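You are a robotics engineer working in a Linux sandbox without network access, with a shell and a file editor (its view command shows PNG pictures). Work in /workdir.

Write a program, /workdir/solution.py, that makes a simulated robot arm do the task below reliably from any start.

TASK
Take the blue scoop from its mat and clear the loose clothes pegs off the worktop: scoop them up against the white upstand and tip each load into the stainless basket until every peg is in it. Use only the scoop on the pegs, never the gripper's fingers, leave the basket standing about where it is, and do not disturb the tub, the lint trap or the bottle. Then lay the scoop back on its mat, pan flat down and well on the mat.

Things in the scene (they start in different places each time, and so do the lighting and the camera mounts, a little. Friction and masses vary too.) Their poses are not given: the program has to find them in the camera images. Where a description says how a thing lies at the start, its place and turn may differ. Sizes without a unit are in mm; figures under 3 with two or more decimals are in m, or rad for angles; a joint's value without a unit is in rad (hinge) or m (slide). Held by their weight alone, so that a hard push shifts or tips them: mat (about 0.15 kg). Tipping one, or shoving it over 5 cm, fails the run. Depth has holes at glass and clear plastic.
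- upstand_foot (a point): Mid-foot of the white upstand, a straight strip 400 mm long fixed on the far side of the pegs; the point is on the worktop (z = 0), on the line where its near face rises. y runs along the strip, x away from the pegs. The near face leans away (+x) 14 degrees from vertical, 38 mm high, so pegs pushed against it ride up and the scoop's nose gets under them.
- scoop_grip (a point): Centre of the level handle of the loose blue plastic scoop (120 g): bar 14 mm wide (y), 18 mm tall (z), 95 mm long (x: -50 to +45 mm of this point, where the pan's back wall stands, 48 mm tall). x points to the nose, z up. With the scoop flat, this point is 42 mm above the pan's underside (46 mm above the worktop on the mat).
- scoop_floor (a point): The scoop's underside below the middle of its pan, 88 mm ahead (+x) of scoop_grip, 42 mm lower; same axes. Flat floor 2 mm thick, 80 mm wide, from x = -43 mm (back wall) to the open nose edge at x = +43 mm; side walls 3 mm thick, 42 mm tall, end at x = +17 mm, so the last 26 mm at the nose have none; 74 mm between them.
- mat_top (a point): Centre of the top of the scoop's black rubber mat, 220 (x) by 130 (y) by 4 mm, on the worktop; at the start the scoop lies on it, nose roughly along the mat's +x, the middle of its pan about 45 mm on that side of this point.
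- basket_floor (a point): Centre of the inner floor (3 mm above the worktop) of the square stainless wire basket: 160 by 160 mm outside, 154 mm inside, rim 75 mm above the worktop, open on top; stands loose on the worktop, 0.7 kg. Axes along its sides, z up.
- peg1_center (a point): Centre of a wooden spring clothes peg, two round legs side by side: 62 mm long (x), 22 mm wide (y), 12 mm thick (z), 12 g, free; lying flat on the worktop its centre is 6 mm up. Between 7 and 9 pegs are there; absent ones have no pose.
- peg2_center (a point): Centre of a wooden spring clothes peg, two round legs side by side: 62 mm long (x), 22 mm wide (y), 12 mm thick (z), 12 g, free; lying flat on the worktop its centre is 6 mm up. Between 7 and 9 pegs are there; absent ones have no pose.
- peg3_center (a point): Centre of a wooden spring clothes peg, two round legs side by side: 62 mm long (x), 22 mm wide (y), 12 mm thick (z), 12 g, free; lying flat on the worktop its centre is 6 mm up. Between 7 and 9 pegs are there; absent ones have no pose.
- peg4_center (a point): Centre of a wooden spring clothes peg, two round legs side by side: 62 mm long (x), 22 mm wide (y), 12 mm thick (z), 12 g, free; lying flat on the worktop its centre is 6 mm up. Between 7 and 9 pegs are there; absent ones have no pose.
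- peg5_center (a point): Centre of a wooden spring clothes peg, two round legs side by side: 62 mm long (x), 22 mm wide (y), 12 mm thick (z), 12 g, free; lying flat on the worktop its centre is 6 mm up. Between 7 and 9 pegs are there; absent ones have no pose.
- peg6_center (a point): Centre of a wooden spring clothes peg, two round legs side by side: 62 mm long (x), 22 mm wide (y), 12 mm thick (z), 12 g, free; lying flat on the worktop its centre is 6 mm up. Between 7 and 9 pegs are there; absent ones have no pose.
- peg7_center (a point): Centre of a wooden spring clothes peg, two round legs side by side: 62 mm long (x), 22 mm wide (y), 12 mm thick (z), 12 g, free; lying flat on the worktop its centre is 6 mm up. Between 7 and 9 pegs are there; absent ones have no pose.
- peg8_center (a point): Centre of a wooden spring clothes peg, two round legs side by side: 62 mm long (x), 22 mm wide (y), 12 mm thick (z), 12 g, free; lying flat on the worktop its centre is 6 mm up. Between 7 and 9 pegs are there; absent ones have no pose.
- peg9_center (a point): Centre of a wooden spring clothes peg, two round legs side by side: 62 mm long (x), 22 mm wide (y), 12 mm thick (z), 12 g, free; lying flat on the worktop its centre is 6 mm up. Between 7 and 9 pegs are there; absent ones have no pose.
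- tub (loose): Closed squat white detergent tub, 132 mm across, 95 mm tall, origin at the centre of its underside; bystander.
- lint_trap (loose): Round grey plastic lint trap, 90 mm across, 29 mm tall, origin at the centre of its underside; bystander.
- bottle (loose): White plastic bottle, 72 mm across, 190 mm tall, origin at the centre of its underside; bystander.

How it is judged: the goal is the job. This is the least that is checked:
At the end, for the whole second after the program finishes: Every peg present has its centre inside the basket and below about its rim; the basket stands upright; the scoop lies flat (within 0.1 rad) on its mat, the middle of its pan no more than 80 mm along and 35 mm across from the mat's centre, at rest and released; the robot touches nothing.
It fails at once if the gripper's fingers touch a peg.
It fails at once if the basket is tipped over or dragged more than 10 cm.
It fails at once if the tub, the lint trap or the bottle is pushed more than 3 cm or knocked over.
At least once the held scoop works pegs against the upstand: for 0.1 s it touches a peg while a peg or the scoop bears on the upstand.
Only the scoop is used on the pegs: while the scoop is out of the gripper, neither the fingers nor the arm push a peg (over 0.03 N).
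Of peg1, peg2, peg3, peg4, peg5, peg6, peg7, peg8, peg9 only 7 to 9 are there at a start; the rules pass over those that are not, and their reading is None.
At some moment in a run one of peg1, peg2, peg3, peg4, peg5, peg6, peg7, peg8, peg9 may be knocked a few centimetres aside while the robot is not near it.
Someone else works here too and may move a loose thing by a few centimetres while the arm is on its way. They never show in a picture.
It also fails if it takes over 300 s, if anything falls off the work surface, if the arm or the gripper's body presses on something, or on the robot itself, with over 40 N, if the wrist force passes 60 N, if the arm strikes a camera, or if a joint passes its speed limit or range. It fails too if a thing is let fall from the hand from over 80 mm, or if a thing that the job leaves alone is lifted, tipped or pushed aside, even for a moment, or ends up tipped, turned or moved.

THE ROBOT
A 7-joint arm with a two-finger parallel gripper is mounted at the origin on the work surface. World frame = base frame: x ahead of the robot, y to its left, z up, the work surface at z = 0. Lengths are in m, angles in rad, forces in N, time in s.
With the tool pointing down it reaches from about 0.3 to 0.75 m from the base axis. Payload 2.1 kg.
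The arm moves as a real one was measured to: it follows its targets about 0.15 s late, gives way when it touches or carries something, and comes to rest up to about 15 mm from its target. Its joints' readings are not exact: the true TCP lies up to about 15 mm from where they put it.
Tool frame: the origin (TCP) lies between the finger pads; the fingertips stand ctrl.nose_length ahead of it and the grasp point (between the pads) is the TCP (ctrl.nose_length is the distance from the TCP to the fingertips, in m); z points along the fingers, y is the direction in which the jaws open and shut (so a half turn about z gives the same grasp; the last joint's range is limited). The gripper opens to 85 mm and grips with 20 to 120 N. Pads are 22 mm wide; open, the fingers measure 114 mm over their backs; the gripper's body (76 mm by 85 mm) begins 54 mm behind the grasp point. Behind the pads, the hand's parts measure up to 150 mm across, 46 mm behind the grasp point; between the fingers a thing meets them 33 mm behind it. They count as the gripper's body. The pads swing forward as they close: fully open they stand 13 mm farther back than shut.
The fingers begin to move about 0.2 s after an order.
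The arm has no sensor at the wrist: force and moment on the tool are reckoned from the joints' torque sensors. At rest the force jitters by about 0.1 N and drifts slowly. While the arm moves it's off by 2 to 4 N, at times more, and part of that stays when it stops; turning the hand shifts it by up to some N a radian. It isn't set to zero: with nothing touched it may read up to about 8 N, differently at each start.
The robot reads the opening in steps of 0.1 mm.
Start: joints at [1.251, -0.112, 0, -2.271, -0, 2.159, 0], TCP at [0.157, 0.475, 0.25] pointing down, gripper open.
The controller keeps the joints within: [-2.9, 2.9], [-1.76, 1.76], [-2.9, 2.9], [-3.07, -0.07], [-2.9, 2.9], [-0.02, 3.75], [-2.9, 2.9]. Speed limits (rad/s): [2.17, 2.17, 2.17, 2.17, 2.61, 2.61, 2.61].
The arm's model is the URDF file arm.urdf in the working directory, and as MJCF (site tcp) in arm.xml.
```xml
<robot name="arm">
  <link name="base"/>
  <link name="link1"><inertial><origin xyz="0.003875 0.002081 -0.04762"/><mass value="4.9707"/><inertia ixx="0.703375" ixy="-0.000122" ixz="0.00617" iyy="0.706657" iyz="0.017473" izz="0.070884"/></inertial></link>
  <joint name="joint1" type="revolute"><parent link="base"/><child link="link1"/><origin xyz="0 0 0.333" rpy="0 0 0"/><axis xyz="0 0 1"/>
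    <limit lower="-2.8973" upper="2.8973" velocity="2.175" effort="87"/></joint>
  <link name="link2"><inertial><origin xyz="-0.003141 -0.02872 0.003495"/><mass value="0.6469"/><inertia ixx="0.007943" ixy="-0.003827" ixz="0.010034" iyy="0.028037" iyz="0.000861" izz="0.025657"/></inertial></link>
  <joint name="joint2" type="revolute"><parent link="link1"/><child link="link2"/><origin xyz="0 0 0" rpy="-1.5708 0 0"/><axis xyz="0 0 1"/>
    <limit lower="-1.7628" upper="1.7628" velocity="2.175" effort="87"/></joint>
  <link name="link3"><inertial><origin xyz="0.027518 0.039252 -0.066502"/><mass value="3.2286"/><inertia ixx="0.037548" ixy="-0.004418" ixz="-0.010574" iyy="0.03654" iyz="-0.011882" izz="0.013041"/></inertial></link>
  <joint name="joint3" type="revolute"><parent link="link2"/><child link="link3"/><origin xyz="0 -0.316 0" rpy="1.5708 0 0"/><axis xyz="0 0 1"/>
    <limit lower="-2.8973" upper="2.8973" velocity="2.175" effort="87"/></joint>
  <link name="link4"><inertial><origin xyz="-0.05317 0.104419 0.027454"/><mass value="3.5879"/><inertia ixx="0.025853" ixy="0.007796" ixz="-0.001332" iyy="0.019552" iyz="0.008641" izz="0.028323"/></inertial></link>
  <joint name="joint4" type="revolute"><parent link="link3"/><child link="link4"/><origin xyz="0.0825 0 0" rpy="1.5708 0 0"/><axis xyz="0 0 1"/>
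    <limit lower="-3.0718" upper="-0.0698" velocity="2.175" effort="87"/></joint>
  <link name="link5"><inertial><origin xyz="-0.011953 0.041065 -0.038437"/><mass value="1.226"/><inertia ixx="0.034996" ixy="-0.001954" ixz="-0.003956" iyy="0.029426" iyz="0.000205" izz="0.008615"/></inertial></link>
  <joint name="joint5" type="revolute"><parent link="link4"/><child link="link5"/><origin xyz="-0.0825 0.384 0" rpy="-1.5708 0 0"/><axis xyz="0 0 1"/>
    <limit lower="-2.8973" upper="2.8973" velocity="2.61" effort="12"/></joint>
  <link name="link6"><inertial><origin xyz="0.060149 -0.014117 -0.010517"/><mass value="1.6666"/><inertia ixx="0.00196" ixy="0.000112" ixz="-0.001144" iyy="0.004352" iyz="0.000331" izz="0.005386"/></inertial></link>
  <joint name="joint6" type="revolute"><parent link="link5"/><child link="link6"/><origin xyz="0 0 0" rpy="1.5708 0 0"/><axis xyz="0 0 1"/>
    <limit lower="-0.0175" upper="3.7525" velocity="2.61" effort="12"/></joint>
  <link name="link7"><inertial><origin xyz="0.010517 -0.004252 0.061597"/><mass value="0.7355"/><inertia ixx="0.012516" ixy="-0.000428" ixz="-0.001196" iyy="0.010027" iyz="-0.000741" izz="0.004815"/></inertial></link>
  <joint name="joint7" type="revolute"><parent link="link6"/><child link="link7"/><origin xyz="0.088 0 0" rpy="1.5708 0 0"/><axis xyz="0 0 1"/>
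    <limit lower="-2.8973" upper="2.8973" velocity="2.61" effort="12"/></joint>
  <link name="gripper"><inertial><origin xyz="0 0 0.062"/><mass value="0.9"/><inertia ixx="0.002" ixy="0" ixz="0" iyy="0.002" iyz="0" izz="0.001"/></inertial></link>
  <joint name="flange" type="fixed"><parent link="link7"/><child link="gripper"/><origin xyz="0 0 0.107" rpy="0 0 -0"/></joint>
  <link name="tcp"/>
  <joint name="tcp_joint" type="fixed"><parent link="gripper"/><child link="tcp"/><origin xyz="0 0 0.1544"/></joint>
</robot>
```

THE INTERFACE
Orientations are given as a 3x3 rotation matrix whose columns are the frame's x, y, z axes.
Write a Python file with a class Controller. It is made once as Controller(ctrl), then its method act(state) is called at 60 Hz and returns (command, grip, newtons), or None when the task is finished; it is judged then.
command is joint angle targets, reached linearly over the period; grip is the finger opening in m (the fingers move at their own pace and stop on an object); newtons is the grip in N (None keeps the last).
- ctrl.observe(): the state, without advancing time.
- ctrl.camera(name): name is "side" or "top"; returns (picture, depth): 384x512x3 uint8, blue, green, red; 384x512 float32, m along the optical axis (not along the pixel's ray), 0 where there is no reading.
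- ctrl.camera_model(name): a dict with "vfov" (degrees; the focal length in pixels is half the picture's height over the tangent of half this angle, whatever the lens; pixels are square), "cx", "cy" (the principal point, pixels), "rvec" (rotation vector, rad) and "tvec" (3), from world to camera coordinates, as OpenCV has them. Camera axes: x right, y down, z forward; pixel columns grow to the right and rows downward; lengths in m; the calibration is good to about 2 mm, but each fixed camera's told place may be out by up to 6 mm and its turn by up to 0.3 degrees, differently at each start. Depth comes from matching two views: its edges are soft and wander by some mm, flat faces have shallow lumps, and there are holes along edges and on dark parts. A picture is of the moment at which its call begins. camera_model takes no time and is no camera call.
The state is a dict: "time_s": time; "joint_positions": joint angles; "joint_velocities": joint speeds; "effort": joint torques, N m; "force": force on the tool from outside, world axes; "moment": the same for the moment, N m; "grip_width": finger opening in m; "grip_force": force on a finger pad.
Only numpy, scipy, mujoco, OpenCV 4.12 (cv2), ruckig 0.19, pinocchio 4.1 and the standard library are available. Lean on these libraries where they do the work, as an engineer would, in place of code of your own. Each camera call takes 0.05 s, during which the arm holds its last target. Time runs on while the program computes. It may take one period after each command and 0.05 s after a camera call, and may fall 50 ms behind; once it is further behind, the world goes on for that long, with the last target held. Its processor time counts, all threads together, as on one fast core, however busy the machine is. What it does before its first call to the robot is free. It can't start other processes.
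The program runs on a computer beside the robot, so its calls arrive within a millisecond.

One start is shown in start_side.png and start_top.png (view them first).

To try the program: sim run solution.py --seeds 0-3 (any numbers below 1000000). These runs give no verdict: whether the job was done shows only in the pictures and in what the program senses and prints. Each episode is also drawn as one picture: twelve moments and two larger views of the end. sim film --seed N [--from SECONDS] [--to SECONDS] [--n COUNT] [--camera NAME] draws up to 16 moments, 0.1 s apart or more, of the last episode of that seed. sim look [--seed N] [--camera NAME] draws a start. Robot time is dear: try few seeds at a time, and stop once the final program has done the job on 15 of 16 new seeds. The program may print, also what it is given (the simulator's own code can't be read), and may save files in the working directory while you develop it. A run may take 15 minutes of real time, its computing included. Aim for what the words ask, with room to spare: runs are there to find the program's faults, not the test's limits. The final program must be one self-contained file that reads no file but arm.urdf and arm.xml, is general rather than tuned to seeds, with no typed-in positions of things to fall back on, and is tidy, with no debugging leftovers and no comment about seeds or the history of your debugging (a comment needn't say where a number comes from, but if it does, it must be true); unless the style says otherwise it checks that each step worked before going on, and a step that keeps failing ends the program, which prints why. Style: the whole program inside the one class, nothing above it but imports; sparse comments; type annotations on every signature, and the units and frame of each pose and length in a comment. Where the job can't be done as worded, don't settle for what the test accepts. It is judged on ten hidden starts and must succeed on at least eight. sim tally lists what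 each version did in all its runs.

```bash
cd /workdir; ls -la; cat arm.xml; sim --help; nproc
```

View /workdir/start_side.png

View /workdir/start_top.png

```text
total 488
drwxr-xr-x  3 agent agent   4096 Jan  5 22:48 .
drwxr-xr-x 23 root  root    4096 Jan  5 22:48 ..
-rw-r--r--  1 agent agent   3563 Jan  1  1970 arm.urdf
-rw-r--r--  1 agent agent   2534 Jan  1  1970 arm.xml
drwxr-xr-x  2 agent agent   4096 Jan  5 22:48 pics
-rw-r--r--  1 agent agent 246516 Jan  1  1970 start_side.png
-rw-r--r--  1 agent agent 228197 Jan  1  1970 start_top.png
<mujoco model="arm">
  <compiler angle="radian" eulerseq="XYZ"/>
  <worldbody>
    <body name="link1" pos="0 0 0.333" euler="0 0 0">
      <joint name="joint1" axis="0 0 1" range="-2.8973 2.8973" armature="0.178"/>
      <inertial pos="0.003875 0.002081 -0.04762" mass="4.9707" fullinertia="0.703375 0.706657 0.070884 -0.000122 0.00617 0.017473"/>
      <body name="link2" pos="0 0 0" euler="-1.5708 0 0">
        <joint name="joint2" axis="0 0 1" range="-1.7628 1.7628" armature="0.224"/>
        <inertial pos="-0.003141 -0.02872 0.003495" mass="0.6469" fullinertia="0.007943 0.028037 0.025657 -0.003827 0.010034 0.000861"/>
        <body name="link3" pos="0 -0.316 0" euler="1.5708 0 0">
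          <joint name="joint3" axis="0 0 1" range="-2.8973 2.8973" armature="0.163"/>
          <inertial pos="0.027518 0.039252 -0.066502" mass="3.2286" fullinertia="0.037548 0.03654 0.013041 -0.004418 -0.010574 -0.011882"/>
          <body name="link4" pos="0.0825 0 0" euler="1.5708 0 0">
            <joint name="joint4" axis="0 0 1" range="-3.0718 -0.0698" armature="0.0147"/>
            <inertial pos="-0.05317 0.104419 0.027454" mass="3.5879" fullinertia="0.025853 0.019552 0.028323 0.007796 -0.001332 0.008641"/>
            <body name="link5" pos="-0.0825 0.384 0" euler="-1.5708 0 0">
              <joint name="joint5" axis="0 0 1" range="-2.8973 2.8973" armature="0.0793"/>
              <inertial pos="-0.011953 0.041065 -0.038437" mass="1.226" fullinertia="0.034996 0.029426 0.008615 -0.001954 -0.003956 0.000205"/>
              <body name="link6" pos="0 0 0" euler="1.5708 0 0">
                <joint name="joint6" axis="0 0 1" range="-0.0175 3.7525" armature="0.0414"/>
                <inertial pos="0.060149 -0.014117 -0.010517" mass="1.6666" fullinertia="0.00196 0.004352 0.005386 0.000112 -0.001144 0.000331"/>
                <body name="link7" pos="0.088 0 0" euler="1.5708 0 0">
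                  <joint name="joint7" axis="0 0 1" range="-2.8973 2.8973" armature="0.0268"/>
                  <inertial pos="0.010517 -0.004252 0.061597" mass="0.7355" fullinertia="0.012516 0.010027 0.004815 -0.000428 -0.001196 -0.000741"/>
                  <body name="gripper" pos="0 0 0.107" euler="0 0 -0">
                    <inertial pos="0 0 0.062" mass="0.9" diaginertia="0.002 0.002 0.001"/>
                    <site name="tcp" pos="0 0 0.1544"/>
                  </body>
                </body>
              </body>
            </body>
          </body>
        </body>
      </body>
    </body>
  </worldbody>
</mujoco>usage: sim [-h] {run,look,film,tally} ...

positional arguments:
  {run,look,film,tally}

options:
  -h, --help            show this help message and exit
4
```

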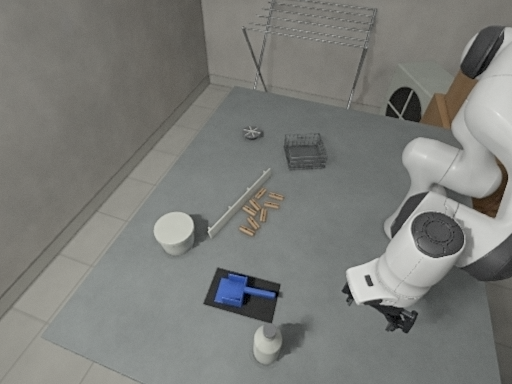

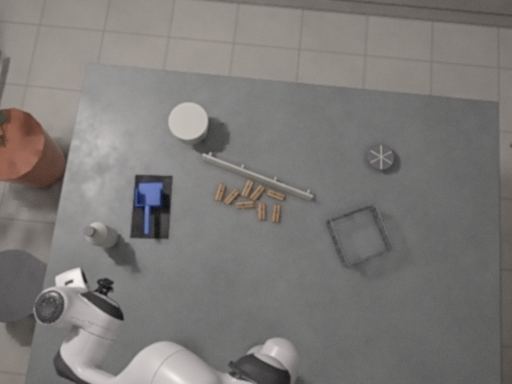

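```bash
cd /workdir; for c in run look film tally; do sim $c --help; done; for s in 1 2 3 4 5 6; do sim look --seed $s; done; ls pics; python -c "import mujoco,sys;print(mujoco.__version__,sys.version)"; python -c "import matplotlib"
```

```text
usage: sim run [-h] [--seeds SEEDS] [--film] program

positional arguments:
  program

options:
  -h, --help     show this help message and exit
  --seeds SEEDS
  --film
usage: sim look [-h] [--seed SEED] [--camera CAMERA]

options:
  -h, --help       show this help message and exit
  --seed SEED
  --camera CAMERA
usage: sim film [-h] [--seed SEED] [--from START] [--to STOP] [--n N]
                [--camera CAMERA]

options:
  -h, --help       show this help message and exit
  --seed SEED
  --from START
  --to STOP
  --n N
  --camera CAMERA
usage: sim tally [-h] [program]

positional arguments:
  program

options:
  -h, --help  show this help message and exit
picture: /workdir/pics/look_1.png
picture: /workdir/pics/look_2.png
picture: /workdir/pics/look_3.png
picture: /workdir/pics/look_4.png
picture: /workdir/pics/look_5.png
picture: /workdir/pics/look_6.png
look_1.png
look_2.png
look_3.png
look_4.png
look_5.png
look_6.png
3.10.0 3.13.15 (main, Aug  5 2026, 12:25:43) [GCC 15.3.0]
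Traceback (most recent call last):
  File "<string>", line 1, in <module>
    import matplotlib
ModuleNotFoundError: No module named 'matplotlib'
```

```bash
cd /workdir; mkdir -p d; cat > grab.py <<'E'
import numpy as np, pickle, os
class Controller:
    def __init__(s,ctrl):
        s.c=ctrl
    def act(s,st):
        c=s.c
        D={'nose':c.nose_length,'st':st}
        for n in ('top','side'):
            D[n]=[c.camera(n) for i in range(4)]
            D[n+'_m']=c.camera_model(n)
        k=int(abs(D['top_m']['tvec'][0])*1e7)%100000
        print('key',k,D['nose'],D['top_m'],D['side_m'],st, [a for a in dir(c) if a[0]!='_'])
        pickle.dump(D,open(f'd/g{k}.pkl','wb'))
        return None
E
time sim run grab.py --seeds 0-7; ls d; python -c "
import cv2
print(cv2.imread('pics/look_1.png').shape)"
```

View /workdir/pics/look_1.png

```text
seed 0: ran (1.7 s)
  peaks (forces smoothed over 0.04 s; joint_speed as a share of its limit): {'wrist_N': 0.06, 'joint_speed': 0.0}
  printed:
    key 83695 0.019 {'vfov': 44.5264741351483, 'cx': 253.1704575342883, 'cy': 187.18857910769782, 'rvec': array([ 2.08773704, -2.1315953 ,  0.22394476]), 'tvec': array([0.07836951, 0.56612174, 1.49672509])} {'vfov': 65.58159208038929, 'cx': 253.81846035002533, 'cy': 194.83414468813666, 'rvec': array([ 0.48610949, -2.79700836,  1.07012686]), 'tvec': array([0.55803666, 0.13528763, 1.10701312])} {'time_s': 0.0, 'joint_positions': array([ 1.25099573e+00, -1.12387099e-01,  7.84586466e-06, -2.27340380e+00,
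            4.26595775e-08,  2.15913943e+00,  7.71900599e-06]), 'joint_velocities': array([-0.00159656, -0.00027844, -0.00139218,  0.00049766,  0.00071942,
            0.00181135,  0.00016743]), 'effort': array([  0.68009749, -28.21357094,   0.56152198,  23.45552706,
             0.84945952,   2.14257912,  -0.11822522]), 'force': array([ 1.94028275,  2.43697632, -3.99950175]), 'moment': array([ 0.31521662, -0.5046334 , -0.15587319]), 'grip_force': 0.0, 'grip_width': 0.08539999999999999} ['Unreachable', 'camera', 'camera_model', 'nose_length', 'observe']
seed 1: ran (1.7 s)
  peaks (forces smoothed over 0.04 s; joint_speed as a share of its limit): {'wrist_N': 0.06, 'joint_speed': 0.0}
  printed:
    key 35436 0.019 {'vfov': 44.5264741351483, 'cx': 253.1704575342883, 'cy': 187.18857910769782, 'rvec': array([ 2.06620086, -2.14150625,  0.22317648]), 'tvec': array([0.10354365, 0.5600573 , 1.51756291])} {'vfov': 65.58159208038929, 'cx': 253.81846035002533, 'cy': 194.83414468813666, 'rvec': array([ 0.4200342 , -2.80072575,  1.05406366]), 'tvec': array([0.56409669, 0.10199626, 1.12939343])} {'time_s': 0.0, 'joint_positions': array([ 1.25100060e+00, -1.12382633e-01,  1.04869916e-06, -2.27340865e+00,
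            1.41949241e-06,  2.15915233e+00, -1.91472510e-06]), 'joint_velocities': array([-0.00137847,  0.00027544,  0.00145327,  0.00178789,  0.00090663,
            0.00067928,  0.00059472]), 'effort': array([  0.65721382, -26.93699193,   0.58375065,  24.27728794,
             0.5445253 ,   3.15939749,  -0.11854836]), 'force': array([ 0.00589059, -3.24459516, -1.05618468]), 'moment': array([-0.15834643,  0.0425772 , -0.15148227]), 'grip_force': 0.0, 'grip_width': 0.08539999999999999} ['Unreachable', 'camera', 'camera_model', 'nose_length', 'observe']
seed 2: ran (1.7 s)
  peaks (forces smoothed over 0.04 s; joint_speed as a share of its limit): {'wrist_N': 0.06, 'joint_speed': 0.0}
  printed:
    key 2298 0.019 {'vfov': 44.5264741351483, 'cx': 253.1704575342883, 'cy': 187.18857910769782, 'rvec': array([ 2.03413192, -2.18746454,  0.23942421]), 'tvec': array([0.11022984, 0.56607938, 1.52318376])} {'vfov': 65.58159208038929, 'cx': 253.81846035002533, 'cy': 194.83414468813666, 'rvec': array([ 0.47965219, -2.78938318,  1.05986113]), 'tvec': array([0.57245438, 0.13849974, 1.14096412])} {'time_s': 0.0, 'joint_positions': array([ 1.25100716e+00, -1.12382466e-01,  4.18343081e-06, -2.27340425e+00,
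           -3.88325538e-06,  2.15915624e+00,  1.33347528e-06]), 'joint_velocities': array([ 8.24570149e-04,  8.70502261e-04,  7.36772629e-04, -5.89633268e-04,
            7.22518730e-04, -8.17117593e-05,  1.33694175e-04]), 'effort': array([ 2.96630014e-02, -2.82238547e+01, -2.89670117e-02,  2.45893612e+01,
            3.23804947e-01,  2.89717699e+00, -1.34457229e-02]), 'force': array([-0.15662308, -0.47887549, -3.67746146]), 'moment': array([ 0.13180509,  0.25815391, -0.04089279]), 'grip_force': 0.0, 'grip_width': 0.08539999999999999} ['Unreachable', 'camera', 'camera_model', 'nose_length', 'observe']
seed 3: ran (1.7 s)
  peaks (forces smoothed over 0.04 s; joint_speed as a share of its limit): {'wrist_N': 0.06, 'joint_speed': 0.0}
  printed:
    key 85563 0.019 {'vfov': 44.5264741351483, 'cx': 253.1704575342883, 'cy': 187.18857910769782, 'rvec': array([ 2.14272186, -2.09443473,  0.19901324]), 'tvec': array([0.07855632, 0.55168965, 1.53244129])} {'vfov': 65.58159208038929, 'cx': 253.81846035002533, 'cy': 194.83414468813666, 'rvec': array([ 0.46322984, -2.77832241,  1.11027172]), 'tvec': array([0.5446133 , 0.14123179, 1.12480997])} {'time_s': 0.0, 'joint_positions': array([ 1.25100244e+00, -1.12383343e-01, -6.84647981e-07, -2.27340480e+00,
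            7.97932081e-06,  2.15914976e+00,  2.87037246e-06]), 'joint_velocities': array([ 4.60683949e-05,  1.16485216e-03, -4.51332010e-04, -2.42383252e-04,
           -4.58047555e-08, -1.36025475e-03, -6.07987364e-05]), 'effort': array([ 6.20331308e-01, -2.57548472e+01,  5.21199147e-01,  2.18544032e+01,
            6.77072032e-01,  2.22564165e+00, -6.43080697e-04]), 'force': array([1.43038505, 0.60608158, 1.32862537]), 'moment': array([ 0.08318707, -0.12176367, -0.04196682]), 'grip_force': 0.0, 'grip_width': 0.08539999999999999} ['Unreachable', 'camera', 'camera_model', 'nose_length', 'observe']
seed 4: ran (1.7 s)
  peaks (forces smoothed over 0.04 s; joint_speed as a share of its limit): {'wrist_N': 0.06, 'joint_speed': 0.0}
  printed:
    key 58349 0.019 {'vfov': 44.5264741351483, 'cx': 253.1704575342883, 'cy': 187.18857910769782, 'rvec': array([ 2.17547597, -2.03151405,  0.22636001]), 'tvec': array([0.04583497, 0.57025329, 1.51970674])} {'vfov': 65.58159208038929, 'cx': 253.81846035002533, 'cy': 194.83414468813666, 'rvec': array([ 0.40477703, -2.83460078,  1.04546144]), 'tvec': array([0.54051395, 0.11444305, 1.13731074])} {'time_s': 0.0, 'joint_positions': array([ 1.25100175e+00, -1.12382427e-01,  2.80710862e-06, -2.27340090e+00,
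            2.43619760e-06,  2.15914943e+00, -7.70638892e-06]), 'joint_velocities': array([-5.36351598e-04, -3.23058571e-04, -8.41706974e-04,  8.49401773e-04,
            5.71960027e-04, -7.51549807e-04, -6.46656740e-05]), 'effort': array([ -1.6215484 , -27.08769895,  -1.66603665,  24.12266545,
            -0.21677097,   3.18403178,  -0.23441992]), 'force': array([-4.25377144, -0.91235132, -0.96677901]), 'moment': array([-0.07442926,  0.65256828, -0.24908667]), 'grip_force': 0.0, 'grip_width': 0.08539999999999999} ['Unreachable', 'camera', 'camera_model', 'nose_length', 'observe']
seed 5: ran (1.7 s)
  peaks (forces smoothed over 0.04 s; joint_speed as a share of its limit): {'wrist_N': 0.06, 'joint_speed': 0.0}
  printed:
    key 58474 0.019 {'vfov': 44.5264741351483, 'cx': 253.1704575342883, 'cy': 187.18857910769782, 'rvec': array([ 2.02461309, -2.19904571,  0.22789302]), 'tvec': array([0.11584745, 0.55103386, 1.51272158])} {'vfov': 65.58159208038929, 'cx': 253.81846035002533, 'cy': 194.83414468813666, 'rvec': array([ 0.42587324, -2.78281758,  1.07068895]), 'tvec': array([0.55726105, 0.12318409, 1.12801054])} {'time_s': 0.0, 'joint_positions': array([ 1.25100280e+00, -1.12387595e-01,  1.53977461e-06, -2.27341224e+00,
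            3.36208322e-06,  2.15914330e+00, -9.18260166e-06]), 'joint_velocities': array([-0.00083666, -0.0009828 ,  0.00029652,  0.00047441,  0.00065735,
           -0.00233382, -0.00092937]), 'effort': array([ -0.11088267, -27.3323345 ,  -0.2333433 ,  24.46674824,
             1.2239808 ,   3.57205384,   0.57567067]), 'force': array([ 0.02009755, -2.67077952, -0.71659138]), 'moment': array([-0.76212082, -0.14801981,  0.54019341]), 'grip_force': 0.0, 'grip_width': 0.08539999999999999} ['Unreachable', 'camera', 'camera_model', 'nose_length', 'observe']
seed 6: ran (1.7 s)
  peaks (forces smoothed over 0.04 s; joint_speed as a share of its limit): {'wrist_N': 0.06, 'joint_speed': 0.0}
  printed:
    key 59539 0.019 {'vfov': 44.5264741351483, 'cx': 253.1704575342883, 'cy': 187.18857910769782, 'rvec': array([ 2.13124894, -2.10371875,  0.21595815]), 'tvec': array([0.05595399, 0.57340768, 1.51341633])} {'vfov': 65.58159208038929, 'cx': 253.81846035002533, 'cy': 194.83414468813666, 'rvec': array([ 0.45871908, -2.80301964,  1.08744496]), 'tvec': array([0.54343561, 0.14599488, 1.12419104])} {'time_s': 0.0, 'joint_positions': array([ 1.25099529e+00, -1.12388396e-01,  1.36373015e-06, -2.27340690e+00,
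           -5.50302149e-06,  2.15915540e+00, -7.49650559e-07]), 'joint_velocities': array([-6.82001018e-06, -4.39813468e-04, -6.32940832e-04,  9.59718521e-04,
            3.03507119e-04, -8.42669138e-04,  7.65742339e-05]), 'effort': array([ -1.15946599, -26.09800786,  -1.23255186,  21.45003553,
             0.43589929,   1.75536312,   0.26650075]), 'force': array([-0.73852451,  3.65313766,  0.29982402]), 'moment': array([0.49495416, 0.08112557, 0.23947933]), 'grip_force': 0.0, 'grip_width': 0.08539999999999999} ['Unreachable', 'camera', 'camera_model', 'nose_length', 'observe']
seed 7: ran (1.7 s)
  peaks (forces smoothed over 0.04 s; joint_speed as a share of its limit): {'wrist_N': 0.06, 'joint_speed': 0.0}
  printed:
    key 3809 0.019 {'vfov': 44.5264741351483, 'cx': 253.1704575342883, 'cy': 187.18857910769782, 'rvec': array([ 2.1934087 , -2.00783676,  0.23175938]), 'tvec': array([0.04038095, 0.56969181, 1.49911722])} {'vfov': 65.58159208038929, 'cx': 253.81846035002533, 'cy': 194.83414468813666, 'rvec': array([ 0.4335658 , -2.80625851,  1.01944636]), 'tvec': array([0.55262336, 0.09294805, 1.12262555])} {'time_s': 0.0, 'joint_positions': array([ 1.25099708e+00, -1.12382261e-01,  3.25237766e-07, -2.27341411e+00,
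            2.47548819e-06,  2.15914488e+00, -1.00584460e-06]), 'joint_velocities': array([-3.76264301e-05,  4.70153664e-04,  1.06690637e-03, -3.57083801e-04,
            5.49543147e-04,  1.30681511e-04, -6.23168647e-04]), 'effort': array([  0.78506822, -26.50097008,   0.65682817,  23.56202109,
             0.79578919,   3.00333627,   0.05356845]), 'force': array([ 0.8486332 , -2.48876433,  0.12187568]), 'moment': array([-0.28400048, -0.09151633,  0.02596396]), 'grip_force': 0.0, 'grip_width': 0.08539999999999999} ['Unreachable', 'camera', 'camera_model', 'nose_length', 'observe']
8 run
g2298.pkl
g35436.pkl
g3809.pkl
g58349.pkl
g58474.pkl
g59539.pkl
g83695.pkl
g85563.pkl
(384, 512, 3)

real	0m9.856s
user	0m0.019s
sys	0m0.007s
```

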